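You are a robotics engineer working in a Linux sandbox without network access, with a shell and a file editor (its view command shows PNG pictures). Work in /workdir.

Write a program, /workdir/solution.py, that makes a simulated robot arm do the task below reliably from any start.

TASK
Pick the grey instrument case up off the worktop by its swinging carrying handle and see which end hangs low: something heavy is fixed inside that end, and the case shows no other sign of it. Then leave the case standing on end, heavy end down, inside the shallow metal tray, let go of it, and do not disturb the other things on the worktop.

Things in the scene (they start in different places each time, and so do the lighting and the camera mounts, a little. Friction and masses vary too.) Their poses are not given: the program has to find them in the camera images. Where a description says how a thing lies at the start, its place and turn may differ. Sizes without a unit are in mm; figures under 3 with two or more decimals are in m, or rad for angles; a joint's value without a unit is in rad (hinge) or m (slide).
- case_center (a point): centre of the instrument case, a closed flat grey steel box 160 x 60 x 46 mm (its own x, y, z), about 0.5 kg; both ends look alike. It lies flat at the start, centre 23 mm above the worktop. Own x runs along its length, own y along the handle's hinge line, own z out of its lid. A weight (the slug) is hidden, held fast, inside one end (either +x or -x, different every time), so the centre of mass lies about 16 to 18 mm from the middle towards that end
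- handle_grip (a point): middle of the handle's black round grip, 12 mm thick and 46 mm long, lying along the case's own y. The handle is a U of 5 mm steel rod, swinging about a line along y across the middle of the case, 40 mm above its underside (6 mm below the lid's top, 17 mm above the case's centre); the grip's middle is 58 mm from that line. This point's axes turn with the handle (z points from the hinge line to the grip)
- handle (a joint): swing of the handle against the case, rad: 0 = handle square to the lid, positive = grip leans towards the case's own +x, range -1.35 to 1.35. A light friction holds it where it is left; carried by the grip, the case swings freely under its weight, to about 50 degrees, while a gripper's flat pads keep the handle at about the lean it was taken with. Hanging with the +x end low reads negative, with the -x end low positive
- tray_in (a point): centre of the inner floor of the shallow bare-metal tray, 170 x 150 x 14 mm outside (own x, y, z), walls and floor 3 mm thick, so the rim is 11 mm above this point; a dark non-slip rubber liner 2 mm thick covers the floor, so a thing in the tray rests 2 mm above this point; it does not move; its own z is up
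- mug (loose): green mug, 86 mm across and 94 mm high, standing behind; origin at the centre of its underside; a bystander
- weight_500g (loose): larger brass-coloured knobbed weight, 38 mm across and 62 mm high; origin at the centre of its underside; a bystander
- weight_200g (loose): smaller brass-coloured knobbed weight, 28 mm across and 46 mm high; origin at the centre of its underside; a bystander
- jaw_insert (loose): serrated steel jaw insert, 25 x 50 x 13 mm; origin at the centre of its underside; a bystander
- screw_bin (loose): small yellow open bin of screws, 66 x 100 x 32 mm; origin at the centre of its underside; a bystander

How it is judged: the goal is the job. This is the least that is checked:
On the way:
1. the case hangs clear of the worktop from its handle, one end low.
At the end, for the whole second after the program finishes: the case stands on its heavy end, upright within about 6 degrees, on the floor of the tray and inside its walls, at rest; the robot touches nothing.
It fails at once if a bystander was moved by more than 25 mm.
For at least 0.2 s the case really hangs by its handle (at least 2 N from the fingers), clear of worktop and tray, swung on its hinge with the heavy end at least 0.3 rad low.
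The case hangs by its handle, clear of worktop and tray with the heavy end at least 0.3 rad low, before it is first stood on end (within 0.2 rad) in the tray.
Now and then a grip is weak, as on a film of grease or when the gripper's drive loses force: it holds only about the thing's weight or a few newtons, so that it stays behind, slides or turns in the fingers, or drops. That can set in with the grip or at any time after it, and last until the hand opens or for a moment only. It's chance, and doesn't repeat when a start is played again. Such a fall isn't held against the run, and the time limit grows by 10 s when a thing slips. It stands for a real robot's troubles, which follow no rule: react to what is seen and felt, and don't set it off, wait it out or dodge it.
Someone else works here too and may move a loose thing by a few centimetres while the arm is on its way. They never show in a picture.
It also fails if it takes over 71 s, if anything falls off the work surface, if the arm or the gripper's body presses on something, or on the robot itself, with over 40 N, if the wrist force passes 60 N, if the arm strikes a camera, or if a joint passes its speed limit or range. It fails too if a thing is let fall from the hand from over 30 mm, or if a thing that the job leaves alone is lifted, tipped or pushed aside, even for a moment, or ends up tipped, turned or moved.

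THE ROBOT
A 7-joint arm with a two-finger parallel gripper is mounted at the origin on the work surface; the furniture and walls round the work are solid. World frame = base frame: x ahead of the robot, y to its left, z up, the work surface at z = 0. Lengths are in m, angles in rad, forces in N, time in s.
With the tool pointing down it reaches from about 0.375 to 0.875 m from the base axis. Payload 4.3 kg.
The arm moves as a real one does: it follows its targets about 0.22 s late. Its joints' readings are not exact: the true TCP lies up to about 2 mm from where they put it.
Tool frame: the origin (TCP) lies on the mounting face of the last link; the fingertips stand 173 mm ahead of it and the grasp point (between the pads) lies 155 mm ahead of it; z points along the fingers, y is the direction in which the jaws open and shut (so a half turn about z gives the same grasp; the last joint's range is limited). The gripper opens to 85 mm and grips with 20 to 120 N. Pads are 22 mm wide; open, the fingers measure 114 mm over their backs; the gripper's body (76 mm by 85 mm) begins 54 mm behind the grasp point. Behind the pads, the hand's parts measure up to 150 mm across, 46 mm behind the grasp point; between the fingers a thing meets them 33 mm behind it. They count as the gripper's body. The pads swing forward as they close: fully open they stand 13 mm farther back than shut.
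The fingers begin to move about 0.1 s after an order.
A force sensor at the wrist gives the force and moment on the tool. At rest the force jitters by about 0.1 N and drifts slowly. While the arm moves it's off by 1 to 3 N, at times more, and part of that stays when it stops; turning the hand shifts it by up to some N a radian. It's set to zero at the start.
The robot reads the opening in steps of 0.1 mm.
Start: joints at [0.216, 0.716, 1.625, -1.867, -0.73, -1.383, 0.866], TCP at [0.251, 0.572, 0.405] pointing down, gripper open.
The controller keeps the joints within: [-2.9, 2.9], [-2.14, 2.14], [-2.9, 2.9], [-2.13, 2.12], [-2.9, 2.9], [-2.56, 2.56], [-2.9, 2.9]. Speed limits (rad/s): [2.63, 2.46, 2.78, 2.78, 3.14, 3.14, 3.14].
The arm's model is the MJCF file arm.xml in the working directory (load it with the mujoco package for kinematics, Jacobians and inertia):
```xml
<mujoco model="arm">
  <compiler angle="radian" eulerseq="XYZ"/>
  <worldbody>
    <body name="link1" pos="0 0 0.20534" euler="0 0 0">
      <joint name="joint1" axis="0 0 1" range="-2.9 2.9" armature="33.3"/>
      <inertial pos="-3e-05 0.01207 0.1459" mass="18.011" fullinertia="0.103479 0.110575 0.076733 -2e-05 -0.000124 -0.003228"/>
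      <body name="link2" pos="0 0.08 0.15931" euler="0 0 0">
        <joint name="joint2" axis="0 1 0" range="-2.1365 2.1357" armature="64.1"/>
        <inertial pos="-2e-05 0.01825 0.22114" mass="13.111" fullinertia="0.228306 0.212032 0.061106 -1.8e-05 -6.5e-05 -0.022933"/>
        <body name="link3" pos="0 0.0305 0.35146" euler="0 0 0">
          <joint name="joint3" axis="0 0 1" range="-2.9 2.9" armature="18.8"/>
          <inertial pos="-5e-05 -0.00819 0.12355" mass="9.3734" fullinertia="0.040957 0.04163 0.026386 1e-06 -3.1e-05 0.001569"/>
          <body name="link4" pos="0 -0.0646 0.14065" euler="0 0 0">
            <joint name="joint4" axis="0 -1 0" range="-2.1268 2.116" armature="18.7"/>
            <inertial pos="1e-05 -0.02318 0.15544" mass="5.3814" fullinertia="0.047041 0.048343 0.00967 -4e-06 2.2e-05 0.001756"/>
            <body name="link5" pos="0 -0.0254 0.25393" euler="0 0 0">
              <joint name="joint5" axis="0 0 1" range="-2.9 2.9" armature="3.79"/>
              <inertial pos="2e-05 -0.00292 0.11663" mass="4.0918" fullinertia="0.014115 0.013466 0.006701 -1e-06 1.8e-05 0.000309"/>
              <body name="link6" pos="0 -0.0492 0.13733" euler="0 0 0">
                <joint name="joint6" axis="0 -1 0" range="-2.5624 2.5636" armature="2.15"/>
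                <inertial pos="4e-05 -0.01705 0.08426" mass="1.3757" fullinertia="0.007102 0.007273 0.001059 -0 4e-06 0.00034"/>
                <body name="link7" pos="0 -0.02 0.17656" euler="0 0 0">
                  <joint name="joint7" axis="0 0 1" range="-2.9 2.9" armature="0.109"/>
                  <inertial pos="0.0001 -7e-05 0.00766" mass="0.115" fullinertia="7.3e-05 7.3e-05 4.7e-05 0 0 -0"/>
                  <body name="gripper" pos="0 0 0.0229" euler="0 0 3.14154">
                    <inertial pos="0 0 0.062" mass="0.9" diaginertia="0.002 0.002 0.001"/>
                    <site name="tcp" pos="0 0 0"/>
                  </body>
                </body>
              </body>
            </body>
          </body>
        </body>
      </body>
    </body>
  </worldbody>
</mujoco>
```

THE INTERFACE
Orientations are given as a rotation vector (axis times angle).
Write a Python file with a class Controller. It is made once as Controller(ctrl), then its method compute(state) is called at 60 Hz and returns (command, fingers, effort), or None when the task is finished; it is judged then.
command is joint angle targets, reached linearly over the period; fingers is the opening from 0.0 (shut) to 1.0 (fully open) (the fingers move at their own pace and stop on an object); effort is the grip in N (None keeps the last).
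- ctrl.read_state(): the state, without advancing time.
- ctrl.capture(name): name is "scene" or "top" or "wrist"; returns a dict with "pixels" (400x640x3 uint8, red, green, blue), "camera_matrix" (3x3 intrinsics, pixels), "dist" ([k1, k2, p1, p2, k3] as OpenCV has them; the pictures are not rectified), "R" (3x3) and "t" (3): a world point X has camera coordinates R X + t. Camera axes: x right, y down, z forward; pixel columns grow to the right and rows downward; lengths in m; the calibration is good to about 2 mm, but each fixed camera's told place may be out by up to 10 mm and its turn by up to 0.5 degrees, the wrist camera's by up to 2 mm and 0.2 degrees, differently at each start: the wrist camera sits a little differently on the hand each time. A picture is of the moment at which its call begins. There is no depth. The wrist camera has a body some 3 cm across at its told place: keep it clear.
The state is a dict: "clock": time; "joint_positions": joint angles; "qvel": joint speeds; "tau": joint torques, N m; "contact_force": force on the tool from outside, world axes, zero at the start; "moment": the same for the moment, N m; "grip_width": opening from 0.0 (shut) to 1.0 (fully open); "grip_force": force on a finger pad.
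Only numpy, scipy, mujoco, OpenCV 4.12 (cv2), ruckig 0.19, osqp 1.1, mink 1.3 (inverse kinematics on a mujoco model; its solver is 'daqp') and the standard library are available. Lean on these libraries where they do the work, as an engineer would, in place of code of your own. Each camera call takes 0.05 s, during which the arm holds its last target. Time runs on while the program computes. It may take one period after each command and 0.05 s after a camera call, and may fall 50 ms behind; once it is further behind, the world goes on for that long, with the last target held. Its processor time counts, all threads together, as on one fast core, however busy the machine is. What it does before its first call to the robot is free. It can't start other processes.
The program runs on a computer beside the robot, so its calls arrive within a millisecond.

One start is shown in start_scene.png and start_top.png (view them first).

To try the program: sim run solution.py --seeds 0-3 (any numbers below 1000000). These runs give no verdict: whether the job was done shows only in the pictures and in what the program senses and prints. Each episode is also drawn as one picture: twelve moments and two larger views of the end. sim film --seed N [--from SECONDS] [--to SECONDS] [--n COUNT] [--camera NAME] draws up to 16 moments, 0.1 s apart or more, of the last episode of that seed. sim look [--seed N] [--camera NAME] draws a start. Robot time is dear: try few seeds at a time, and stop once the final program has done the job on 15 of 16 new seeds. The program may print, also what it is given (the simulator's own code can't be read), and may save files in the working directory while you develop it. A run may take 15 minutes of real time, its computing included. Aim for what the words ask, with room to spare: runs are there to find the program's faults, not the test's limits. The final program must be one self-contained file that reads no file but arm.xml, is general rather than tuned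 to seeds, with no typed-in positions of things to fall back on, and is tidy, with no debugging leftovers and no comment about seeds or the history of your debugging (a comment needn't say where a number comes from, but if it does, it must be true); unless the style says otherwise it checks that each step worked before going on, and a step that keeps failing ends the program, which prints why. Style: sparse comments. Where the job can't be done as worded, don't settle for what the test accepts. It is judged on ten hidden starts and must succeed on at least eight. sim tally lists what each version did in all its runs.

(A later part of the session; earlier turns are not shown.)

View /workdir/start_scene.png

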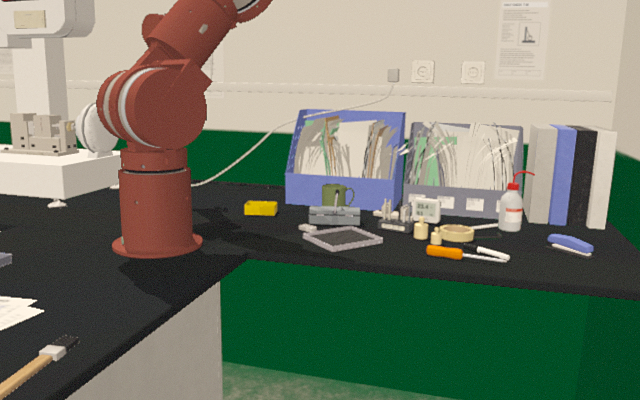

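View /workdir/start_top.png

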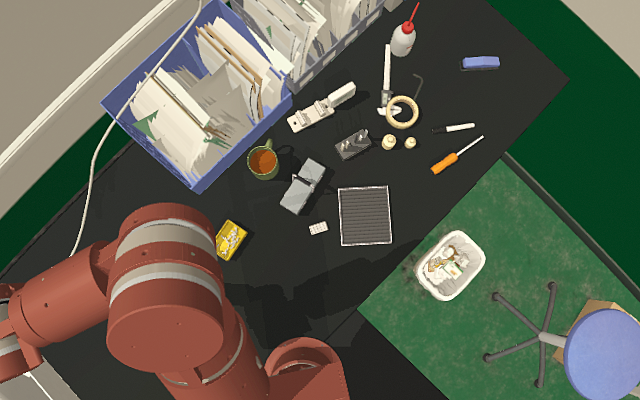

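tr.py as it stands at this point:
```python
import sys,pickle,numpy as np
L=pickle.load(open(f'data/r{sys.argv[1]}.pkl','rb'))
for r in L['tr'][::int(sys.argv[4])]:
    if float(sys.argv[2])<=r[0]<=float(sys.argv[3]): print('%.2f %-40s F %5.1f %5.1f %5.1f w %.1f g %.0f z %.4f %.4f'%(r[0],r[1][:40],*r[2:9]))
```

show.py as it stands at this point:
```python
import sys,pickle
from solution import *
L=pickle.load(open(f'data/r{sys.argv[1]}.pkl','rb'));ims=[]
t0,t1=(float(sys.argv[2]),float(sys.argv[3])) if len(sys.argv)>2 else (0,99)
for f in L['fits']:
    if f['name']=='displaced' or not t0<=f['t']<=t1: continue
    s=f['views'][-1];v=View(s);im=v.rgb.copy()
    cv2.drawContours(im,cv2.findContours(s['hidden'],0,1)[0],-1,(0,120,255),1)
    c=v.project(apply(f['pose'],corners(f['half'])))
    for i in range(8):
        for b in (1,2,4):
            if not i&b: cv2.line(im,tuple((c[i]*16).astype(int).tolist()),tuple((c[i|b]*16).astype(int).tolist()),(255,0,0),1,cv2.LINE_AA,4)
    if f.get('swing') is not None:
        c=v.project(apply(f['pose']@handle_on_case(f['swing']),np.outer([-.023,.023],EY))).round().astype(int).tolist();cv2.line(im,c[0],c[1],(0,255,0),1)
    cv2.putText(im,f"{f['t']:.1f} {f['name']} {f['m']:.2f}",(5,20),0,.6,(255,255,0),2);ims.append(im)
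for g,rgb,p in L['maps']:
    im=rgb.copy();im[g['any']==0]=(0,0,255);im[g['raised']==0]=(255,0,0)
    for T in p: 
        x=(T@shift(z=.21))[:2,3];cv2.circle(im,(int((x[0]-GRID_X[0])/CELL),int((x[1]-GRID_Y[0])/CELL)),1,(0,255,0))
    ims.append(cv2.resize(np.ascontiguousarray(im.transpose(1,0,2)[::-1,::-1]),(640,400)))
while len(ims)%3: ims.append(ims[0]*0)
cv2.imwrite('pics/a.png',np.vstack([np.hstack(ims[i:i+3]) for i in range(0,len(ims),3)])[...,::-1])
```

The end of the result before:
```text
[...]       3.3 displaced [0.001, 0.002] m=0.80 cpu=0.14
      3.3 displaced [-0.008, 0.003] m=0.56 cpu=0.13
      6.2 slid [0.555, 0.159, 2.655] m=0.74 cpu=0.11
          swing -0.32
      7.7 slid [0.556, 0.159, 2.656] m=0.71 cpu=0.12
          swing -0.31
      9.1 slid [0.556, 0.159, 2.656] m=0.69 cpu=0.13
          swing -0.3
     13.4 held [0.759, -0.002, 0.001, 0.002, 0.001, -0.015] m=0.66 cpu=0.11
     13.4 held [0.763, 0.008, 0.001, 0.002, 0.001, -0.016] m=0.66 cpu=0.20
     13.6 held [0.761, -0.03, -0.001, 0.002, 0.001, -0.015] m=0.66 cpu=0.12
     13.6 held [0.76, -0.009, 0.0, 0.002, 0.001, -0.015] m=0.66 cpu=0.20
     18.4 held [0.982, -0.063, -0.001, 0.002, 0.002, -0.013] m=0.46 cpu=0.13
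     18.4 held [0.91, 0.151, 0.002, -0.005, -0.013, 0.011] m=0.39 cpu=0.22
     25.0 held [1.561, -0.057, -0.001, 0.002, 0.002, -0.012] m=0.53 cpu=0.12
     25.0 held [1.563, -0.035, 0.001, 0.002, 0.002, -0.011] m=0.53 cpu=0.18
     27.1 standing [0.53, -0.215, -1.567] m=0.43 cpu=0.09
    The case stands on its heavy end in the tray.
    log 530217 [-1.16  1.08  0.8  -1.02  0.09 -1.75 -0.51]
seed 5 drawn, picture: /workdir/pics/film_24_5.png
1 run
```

```bash
cd /workdir; python tr.py 491171 20.5 29 6; python tr.py 491171 40 46.5 10; python tr.py 530217 9.2 11.2 6;python tr.py 530217 18.4 25 12; python show.py 491171 30 50
```

View /workdir/pics/a.png

```text
20.52 take_handle/move/follow/follow/tick      F   2.1  -2.7   0.4 w 44.0 g 0 z 0.2443 0.2318
20.62 take_handle/move/follow/follow/tick      F   2.0  -2.6  -0.0 w 44.0 g 0 z 0.2380 0.2305
20.73 take_handle/move/follow/follow/tick      F   2.1  -2.6   0.1 w 44.0 g 0 z 0.2332 0.2305
20.82 take_handle/move/follow/follow/tick      F   2.1  -2.7   0.3 w 44.0 g 0 z 0.2309 0.2305
20.93 take_handle/move/follow/follow/tick      F   2.1  -2.6   0.1 w 44.0 g 0 z 0.2306 0.2305
21.02 take_handle/move/follow/follow/tick      F   2.1  -2.7   0.1 w 44.0 g 0 z 0.2306 0.2305
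21.12 take_handle/right_handle/reach_lid/set_f F   2.4  -2.8   0.1 w 44.0 g 0 z 0.2306 0.2305
21.23 take_handle/right_handle/reach_lid/set_f F   2.4  -2.6  -0.1 w 35.7 g 0 z 0.2307 0.2305
21.32 take_handle/right_handle/reach_lid/set_f F   2.3  -2.7   0.1 w 26.0 g 0 z 0.2307 0.2305
21.43 take_handle/right_handle/reach_lid/set_f F   2.3  -2.6   0.2 w 26.0 g 0 z 0.2307 0.2305
21.52 take_handle/right_handle/reach_lid/creep F   2.2  -2.5   0.4 w 26.0 g 0 z 0.2307 0.2301
21.62 take_handle/right_handle/reach_lid/creep F   2.4  -2.7   0.2 w 26.0 g 0 z 0.2308 0.2295
21.73 take_handle/right_handle/reach_lid/creep F   2.1  -2.5   0.4 w 26.0 g 0 z 0.2305 0.2289
21.82 take_handle/right_handle/reach_lid/creep F   2.5  -2.5   0.1 w 26.0 g 0 z 0.2299 0.2283
21.93 take_handle/right_handle/reach_lid/creep F   2.1  -2.3   0.2 w 26.0 g 0 z 0.2291 0.2277
22.02 take_handle/right_handle/reach_lid/creep F   2.2  -2.6   0.2 w 26.0 g 0 z 0.2285 0.2271
22.12 take_handle/right_handle/reach_lid/creep F   2.0  -2.7   0.1 w 26.0 g 0 z 0.2280 0.2265
22.23 take_handle/right_handle/reach_lid/creep F   2.1  -2.6   0.3 w 26.0 g 0 z 0.2275 0.2259
22.32 take_handle/right_handle/reach_lid/creep F   1.8  -2.5   0.3 w 26.0 g 0 z 0.2270 0.2253
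22.43 take_handle/right_handle/reach_lid/creep F   2.2  -2.7   0.1 w 26.0 g 0 z 0.2264 0.2247
22.52 take_handle/right_handle/reach_lid/creep F   2.0  -2.5   0.1 w 26.0 g 0 z 0.2258 0.2241
22.62 take_handle/right_handle/reach_lid/creep F   2.1  -2.6  -0.2 w 26.0 g 0 z 0.2253 0.2235
22.73 take_handle/right_handle/reach_lid/creep F   2.1  -2.3  -0.1 w 26.0 g 0 z 0.2247 0.2229
22.82 take_handle/right_handle/reach_lid/creep F   2.2  -2.5   0.1 w 26.0 g 0 z 0.2242 0.2223
22.93 take_handle/right_handle/reach_lid/creep F   2.2  -2.5   0.1 w 26.0 g 0 z 0.2236 0.2217
23.02 take_handle/right_handle/reach_lid/creep F   2.1  -2.8   0.2 w 26.0 g 0 z 0.2228 0.2211
23.12 take_handle/right_handle/reach_lid/creep F   2.2  -2.7  -0.1 w 26.0 g 0 z 0.2220 0.2205
23.23 take_handle/right_handle/reach_lid/creep F   2.3  -2.9   0.4 w 26.0 g 0 z 0.2213 0.2199
23.32 take_handle/right_handle/reach_lid/creep F   2.3  -2.8   0.2 w 26.0 g 0 z 0.2207 0.2193
23.43 take_handle/right_handle/reach_lid/creep F   2.1  -2.7   0.1 w 26.0 g 0 z 0.2201 0.2187
23.52 take_handle/right_handle/reach_lid/creep F   2.1  -2.7   0.2 w 26.0 g 0 z 0.2195 0.2181
23.62 take_handle/right_handle/reach_lid/creep F  -4.4  -0.9  40.6 w 26.0 g 20 z 0.2191 0.2203
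23.73 take_handle/right_handle/reach_lid/creep F  -3.9  -1.8  41.0 w 26.0 g 20 z 0.2191 0.2223
23.82 take_handle/right_handle/reach_lid/creep F  -4.2  -1.8  36.9 w 26.0 g 18 z 0.2192 0.2243
23.93 take_handle/right_handle/reach_lid/creep F   2.1  -2.8   0.0 w 26.0 g 0 z 0.2197 0.2263
24.02 take_handle/right_handle/reach_lid/wait/ F   2.9  -2.5  -0.1 w 26.0 g 0 z 0.2211 0.2213
24.12 take_handle/right_handle/reach_lid/wait/ F   2.6  -2.7   0.5 w 26.0 g 0 z 0.2230 0.2213
24.23 take_handle/right_handle/reach_lid/wait/ F   2.2  -2.7   0.0 w 26.0 g 0 z 0.2231 0.2213
24.32 take_handle/right_handle/reach_lid/wait/ F   2.4  -2.7   0.2 w 26.0 g 0 z 0.2231 0.2213
24.43 take_handle/right_handle/reach_lid/wait/ F   2.2  -2.8   0.0 w 26.0 g 0 z 0.2227 0.2213
24.52 take_handle/right_handle/reach_lid/wait/ F   2.3  -2.8   0.0 w 26.0 g 0 z 0.2220 0.2213
24.62 take_handle/right_handle/pinch/set_finge F   2.3  -2.6   0.0 w 26.0 g 0 z 0.2214 0.2213
24.73 take_handle/right_handle/pinch/set_finge F   2.2  -2.7   0.1 w 22.5 g 0 z 0.2212 0.2213
24.82 take_handle/right_handle/pinch/set_finge F   2.1  -2.7   0.2 w 19.9 g 0 z 0.2212 0.2213
24.93 take_handle/right_handle/pinch/set_finge F   2.4  -2.8   0.1 w 19.9 g 0 z 0.2212 0.2213
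25.02 take_handle/right_handle/pinch/set_finge F   2.4  -2.7   0.0 w 16.5 g 0 z 0.2212 0.2213
25.12 take_handle/right_handle/pinch/set_finge F   0.9  -1.2   1.0 w 11.0 g 21 z 0.2212 0.2213
25.23 take_handle/right_handle/follow/follow/t F   0.5  -0.6   0.5 w 11.0 g 21 z 0.2212 0.2214
25.32 take_handle/right_handle/follow/follow/t F   0.2  -0.6   0.4 w 11.0 g 21 z 0.2213 0.2226
25.43 take_handle/right_handle/follow/follow/t F   1.3   2.3   3.0 w 11.0 g 21 z 0.2212 0.2250
25.52 take_handle/right_handle/follow/follow/t F   4.8   0.3   2.3 w 11.0 g 21 z 0.2204 0.2271
25.62 take_handle/right_handle/follow/follow/t F   5.0  -1.5   1.6 w 11.0 g 22 z 0.2209 0.2285
25.73 take_handle/right_handle/follow/follow/t F   0.3  -3.1   1.7 w 11.0 g 21 z 0.2228 0.2290
25.82 take_handle/right_handle/follow/follow/t F   1.2   4.2   6.1 w 11.0 g 22 z 0.2245 0.2289
25.93 take_handle/right_handle/follow/follow/t F  -0.4   0.5   2.9 w 11.0 g 21 z 0.2262 0.2287
26.02 take_handle/right_handle/follow/follow/t F   0.2   0.5   2.0 w 11.0 g 21 z 0.2276 0.2287
26.12 take_handle/right_handle/follow/follow/t F   0.4   2.2   3.8 w 11.0 g 21 z 0.2277 0.2287
26.23 take_handle/right_handle/follow/follow/t F   3.8  -3.4  -1.4 w 11.0 g 21 z 0.2274 0.2287
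26.32 take_handle/right_handle/set_fingers/wai F   2.2  -3.6  -2.8 w 11.0 g 21 z 0.2276 0.2287
26.43 take_handle/right_handle/set_fingers/wai F   2.2  -1.9  -0.2 w 17.0 g 0 z 0.2280 0.2287
26.52 take_handle/right_handle/set_fingers/wai F   2.2  -3.7  -2.5 w 17.0 g 1 z 0.2284 0.2287
26.62 take_handle/right_handle/follow/follow/t F   2.4  -3.5  -2.0 w 17.0 g 1 z 0.2285 0.2297
26.73 take_handle/right_handle/follow/follow/t F   3.0  -3.5  -1.8 w 17.0 g 1 z 0.2285 0.2332
26.82 take_handle/right_handle/follow/follow/t F   1.9  -2.2   0.1 w 17.0 g 0 z 0.2288 0.2377
26.93 take_handle/right_handle/follow/follow/t F   1.8  -2.6  -0.4 w 17.0 g 0 z 0.2316 0.2417
27.02 take_handle/right_handle/follow/follow/t F   2.5  -2.1   0.4 w 17.0 g 0 z 0.2368 0.2452
27.12 take_handle/right_handle/follow/follow/t F   2.4   4.4   4.9 w 17.0 g 4 z 0.2415 0.2483
27.23 take_handle/right_handle/follow/follow/t F   1.4   4.0   5.6 w 17.0 g 4 z 0.2454 0.2508
27.32 take_handle/right_handle/follow/follow/t F   0.4   4.7   7.7 w 17.0 g 4 z 0.2485 0.2528
27.43 take_handle/right_handle/follow/follow/t F   0.4   5.8   7.5 w 17.0 g 5 z 0.2512 0.2543
27.52 take_handle/right_handle/follow/follow/t F   1.3  -0.5   1.7 w 17.0 g 1 z 0.2533 0.2553
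27.62 take_handle/right_handle/follow/follow/t F   2.3  -1.2   1.0 w 17.0 g 1 z 0.2549 0.2557
27.73 take_handle/right_handle/follow/follow/t F   1.4  -1.7   0.5 w 17.0 g 0 z 0.2559 0.2557
27.82 take_handle/right_handle/follow/follow/t F   2.1  -1.7   0.7 w 17.0 g 0 z 0.2568 0.2557
27.93 take_handle/right_handle/follow/follow/t F   2.6  -2.3   0.1 w 17.0 g 0 z 0.2571 0.2557
28.02 take_handle/right_handle/set_fingers/wai F   2.8  -2.0   0.1 w 17.0 g 0 z 0.2567 0.2557
28.12 take_handle/right_handle/set_fingers/wai F   2.0  -2.6   0.1 w 18.4 g 0 z 0.2564 0.2557
28.23 take_handle/right_handle/set_fingers/wai F   2.5  -2.5   0.2 w 32.7 g 0 z 0.2564 0.2557
28.32 take_handle/right_handle/set_fingers/wai F   2.5  -2.5   0.1 w 43.8 g 0 z 0.2564 0.2557
28.43 take_handle/right_handle/set_fingers/wai F   2.4  -2.3  -0.0 w 44.0 g 0 z 0.2565 0.2557
28.52 take_handle/move/follow/follow/tick      F   2.4  -2.4   0.2 w 44.0 g 0 z 0.2564 0.2557
28.62 take_handle/move/follow/follow/tick      F   2.3  -2.8  -0.2 w 44.0 g 0 z 0.2560 0.2576
28.73 take_handle/move/follow/follow/tick      F   2.3  -2.5  -0.3 w 44.0 g 0 z 0.2559 0.2635
28.82 take_handle/move/follow/follow/tick      F   2.4  -2.8  -0.3 w 44.0 g 0 z 0.2562 0.2737
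28.93 take_handle/move/follow/follow/tick      F   1.8  -2.3  -1.3 w 44.0 g 0 z 0.2601 0.2856
40.05 stand_up/set_edge_down/touch_down/move/f F   2.3  -3.2  -5.1 w 9.8 g 58 z 0.3282 0.3282
40.22 stand_up/set_edge_down/touch_down/move/f F   2.3  -3.2  -5.0 w 9.8 g 58 z 0.3282 0.3259
40.38 stand_up/set_edge_down/touch_down/move/f F   2.1  -3.2  -5.1 w 9.8 g 58 z 0.3274 0.3198
40.55 stand_up/set_edge_down/touch_down/move/f F   3.4  -3.2  -4.7 w 9.8 g 58 z 0.3237 0.3132
40.72 stand_up/set_edge_down/touch_down/move/f F   2.1  -3.5  -5.0 w 9.8 g 58 z 0.3161 0.3080
40.88 stand_up/set_edge_down/touch_down/move/f F   2.4  -3.1  -5.2 w 9.8 g 58 z 0.3096 0.3070
41.05 stand_up/set_edge_down/touch_down/move/f F   2.7  -3.1  -5.2 w 9.8 g 58 z 0.3076 0.3070
41.22 stand_up/set_edge_down/touch_down/move/f F   2.6  -3.3  -5.1 w 9.8 g 58 z 0.3074 0.3070
41.38 stand_up/set_edge_down/touch_down/creep/ F   2.4  -3.2  -5.1 w 9.8 g 58 z 0.3073 0.3064
41.55 stand_up/set_edge_down/touch_down/creep/ F   2.4  -3.3  -4.9 w 9.8 g 58 z 0.3071 0.3054
41.72 stand_up/set_edge_down/touch_down/creep/ F   2.6  -3.1  -5.0 w 9.8 g 58 z 0.3060 0.3044
41.88 stand_up/set_edge_down/touch_down/creep/ F   2.5  -2.9  -5.0 w 9.8 g 58 z 0.3048 0.3034
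42.05 stand_up/set_edge_down/touch_down/creep/ F   2.1  -3.3  -5.1 w 9.8 g 58 z 0.3038 0.3024
42.22 stand_up/roll/tick                       F   2.8  -2.1   2.6 w 9.8 g 59 z 0.3030 0.3030
42.38 stand_up/roll/tick                       F   2.9  -2.0   3.0 w 9.8 g 59 z 0.3029 0.3028
42.55 stand_up/roll/tick                       F   4.4  -0.8   9.8 w 9.8 g 60 z 0.3020 0.3020
42.72 stand_up/roll/tick                       F   6.2   0.3  11.6 w 9.8 g 60 z 0.3003 0.3009
42.88 stand_up/roll/tick                       F   5.1  -1.2   6.4 w 9.8 g 60 z 0.2994 0.2986
43.05 stand_up/roll/tick                       F   5.2  -1.1   5.6 w 9.8 g 59 z 0.2973 0.2955
43.22 stand_up/roll/tick                       F   5.1  -1.6   6.7 w 9.8 g 60 z 0.2943 0.2919
43.38 stand_up/roll/tick                       F   6.2  -2.3   6.5 w 9.8 g 60 z 0.2908 0.2878
43.55 stand_up/roll/tick                       F   5.4  -2.6   5.6 w 9.8 g 60 z 0.2868 0.2832
43.72 stand_up/roll/tick                       F   5.3  -2.7   5.2 w 9.8 g 59 z 0.2824 0.2781
43.88 stand_up/roll/tick                       F   4.0  -1.7  -2.8 w 9.8 g 59 z 0.2779 0.2723
44.05 stand_up/roll/tick                       F   3.0  -2.6  -4.5 w 9.8 g 59 z 0.2734 0.2656
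44.22 stand_up/roll/tick                       F   2.4  -2.4  -2.7 w 9.8 g 59 z 0.2675 0.2585
44.38 stand_up/roll/tick                       F   2.0  -2.8   0.2 w 9.8 g 59 z 0.2609 0.2511
44.55 stand_up/roll/tick                       F   1.5  -2.9   2.8 w 9.8 g 59 z 0.2538 0.2434
44.72 stand_up/roll/tick                       F   1.9  -3.5   4.4 w 9.8 g 59 z 0.2463 0.2356
44.88 stand_up/roll/tick                       F   1.7  -4.3   6.1 w 9.8 g 60 z 0.2385 0.2292
45.05 stand_up/roll/tick                       F   1.5  -4.9   7.0 w 9.8 g 60 z 0.2313 0.2250
45.22 stand_up/roll/tick                       F   1.6  -4.8   6.8 w 9.8 g 60 z 0.2261 0.2233
45.38 stand_up/roll/tick                       F   1.6  -3.7   3.2 w 9.8 g 59 z 0.2234 0.2235
45.55 stand_up/roll/tick                       F   2.0  -2.8   2.0 w 9.8 g 59 z 0.2232 0.2236
45.72 stand_up/roll/tick                       F   2.4  -2.7   1.0 w 9.8 g 59 z 0.2234 0.2237
46.08 let_go/set_fingers/wait/tick             F   2.0  -2.4  -0.5 w 9.8 g 59 z 0.2236 0.2238
46.24 let_go/set_fingers/wait/tick             F   2.4  -3.1   0.4 w 30.5 g 0 z 0.2236 0.2238
46.41 let_go/move/follow/follow/tick           F   2.3  -2.9   0.3 w 34.0 g 0 z 0.2236 0.2238
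9.24 take_handle/pinch/set_fingers/wait/tick  F   3.0  -5.9  -0.6 w 40.5 g 0 z 0.2442 0.2438
9.34 take_handle/pinch/set_fingers/wait/tick  F   3.1  -5.9  -0.7 w 25.8 g 0 z 0.2440 0.2438
9.44 take_handle/pinch/set_fingers/wait/tick  F   3.0  -6.0  -0.5 w 20.1 g 0 z 0.2440 0.2438
9.54 take_handle/pinch/set_fingers/wait/tick  F   3.0  -6.1  -0.5 w 19.9 g 0 z 0.2440 0.2438
9.64 take_handle/pinch/set_fingers/wait/tick  F   3.1  -6.1  -0.5 w 16.5 g 0 z 0.2439 0.2438
9.74 take_handle/pinch/set_fingers/wait/tick  F   5.1  -6.9   7.8 w 11.1 g 21 z 0.2438 0.2438
9.84 lift/move/follow/follow/tick             F   5.0  -6.5   7.8 w 11.1 g 21 z 0.2438 0.2440
9.94 lift/move/follow/follow/tick             F   5.2  -6.6   7.8 w 11.1 g 21 z 0.2438 0.2467
10.04 lift/move/follow/follow/tick             F   5.1  -6.6   7.9 w 11.1 g 21 z 0.2438 0.2507
10.14 lift/move/follow/follow/tick             F   4.1  -5.8   3.0 w 11.1 g 20 z 0.2439 0.2518
10.24 lift/move/follow/follow/tick             F   2.9  -5.8  -5.9 w 11.1 g 20 z 0.2450 0.2518
10.34 lift/follow/follow/tick                  F   2.7  -5.9  -5.4 w 9.9 g 58 z 0.2475 0.2519
10.44 lift/follow/follow/tick                  F   2.2  -5.7  -5.5 w 9.9 g 58 z 0.2498 0.2539
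10.54 lift/follow/follow/tick                  F   3.1  -6.0  -5.9 w 9.9 g 58 z 0.2517 0.2583
10.64 lift/follow/follow/tick                  F   3.0  -5.9  -5.7 w 9.9 g 58 z 0.2541 0.2628
10.74 lift/follow/follow/tick                  F   3.2  -5.0  -5.7 w 9.9 g 58 z 0.2570 0.2668
10.84 lift/follow/follow/tick                  F   2.5  -5.4  -5.5 w 9.9 g 58 z 0.2615 0.2703
10.94 lift/follow/follow/tick                  F   2.0  -5.6  -5.1 w 9.9 g 58 z 0.2663 0.2727
11.04 lift/follow/follow/tick                  F   1.9  -5.2  -4.1 w 9.9 g 58 z 0.2705 0.2738
11.14 lift/move/follow/follow/tick             F   2.7  -4.2  -4.3 w 9.9 g 58 z 0.2732 0.2740
18.75 stand_up/set_edge_down/touch_down/move/f F   2.9  -2.3  -5.5 w 9.9 g 59 z 0.3275 0.3271
18.95 stand_up/set_edge_down/touch_down/move/f F   2.9  -2.0  -5.2 w 9.9 g 59 z 0.3273 0.3217
19.15 stand_up/set_edge_down/touch_down/move/f F   3.0  -2.4  -5.1 w 9.9 g 59 z 0.3245 0.3137
19.35 stand_up/set_edge_down/touch_down/move/f F   3.1  -1.9  -5.6 w 9.9 g 59 z 0.3150 0.3071
19.55 stand_up/set_edge_down/touch_down/move/f F   3.4  -2.3  -5.5 w 9.9 g 59 z 0.3079 0.3058
19.75 stand_up/set_edge_down/touch_down/move/f F   3.4  -2.3  -5.0 w 9.9 g 59 z 0.3062 0.3058
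19.95 stand_up/set_edge_down/touch_down/creep/ F   3.2  -2.5  -5.2 w 9.9 g 59 z 0.3061 0.3057
20.15 stand_up/set_edge_down/touch_down/creep/ F   3.0  -2.3  -5.1 w 9.9 g 59 z 0.3060 0.3045
20.35 stand_up/set_edge_down/touch_down/creep/ F   3.1  -2.5  -5.3 w 9.9 g 59 z 0.3048 0.3033
20.55 stand_up/set_edge_down/touch_down/creep/ F   3.1  -2.3  -5.2 w 9.9 g 59 z 0.3034 0.3021
20.75 stand_up/set_edge_down/touch_down/creep/ F   3.1  -2.6  -5.2 w 9.9 g 59 z 0.3024 0.3009
20.95 stand_up/set_edge_down/touch_down/creep/ F   3.1  -2.5  -5.1 w 9.9 g 59 z 0.3012 0.2997
21.15 stand_up/roll/tick                       F   3.6  -1.9   0.3 w 9.9 g 59 z 0.3000 0.2996
21.35 stand_up/roll/tick                       F   3.7  -0.9   2.8 w 9.9 g 60 z 0.2995 0.2996
21.55 stand_up/roll/tick                       F   4.5   0.3   7.8 w 9.9 g 60 z 0.2988 0.2989
21.75 stand_up/roll/tick                       F   5.9   0.4   5.8 w 9.9 g 60 z 0.2970 0.2977
21.95 stand_up/roll/tick                       F   5.5  -1.1   1.7 w 9.9 g 60 z 0.2961 0.2949
22.15 stand_up/roll/tick                       F   4.1  -1.9  -2.9 w 9.9 g 59 z 0.2943 0.2909
22.35 stand_up/roll/tick                       F   3.9  -2.4  -1.6 w 9.9 g 59 z 0.2907 0.2862
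22.55 stand_up/roll/tick                       F   3.7  -3.8  -2.1 w 9.9 g 59 z 0.2865 0.2808
22.75 stand_up/roll/tick                       F   4.1  -3.7   2.0 w 9.9 g 60 z 0.2815 0.2750
22.95 stand_up/roll/tick                       F   3.6  -3.9   3.0 w 9.9 g 60 z 0.2757 0.2687
23.15 stand_up/roll/tick                       F   3.6  -4.9   3.4 w 9.9 g 60 z 0.2695 0.2619
23.35 stand_up/roll/tick                       F   3.9  -5.7   3.3 w 9.9 g 60 z 0.2628 0.2545
23.55 stand_up/roll/tick                       F   3.5  -5.8   1.8 w 9.9 g 60 z 0.2555 0.2465
23.75 stand_up/roll/tick                       F   4.0  -6.8   1.5 w 9.9 g 60 z 0.2475 0.2379
23.95 stand_up/roll/tick                       F   3.6  -7.4   2.4 w 9.9 g 60 z 0.2391 0.2291
24.15 stand_up/roll/tick                       F   4.0  -9.2   4.1 w 9.9 g 60 z 0.2303 0.2225
24.35 stand_up/roll/tick                       F   4.1  -8.9   4.1 w 9.9 g 60 z 0.2232 0.2193
24.55 stand_up/roll/tick                       F   3.9  -7.3  -0.3 w 9.9 g 60 z 0.2195 0.2188
24.75 stand_up/roll/tick                       F   3.9  -6.0  -3.1 w 9.9 g 59 z 0.2190 0.2187
24.95 stand_up/roll/tick                       F   3.8  -5.5  -4.1 w 9.9 g 59 z 0.2192 0.2184
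```

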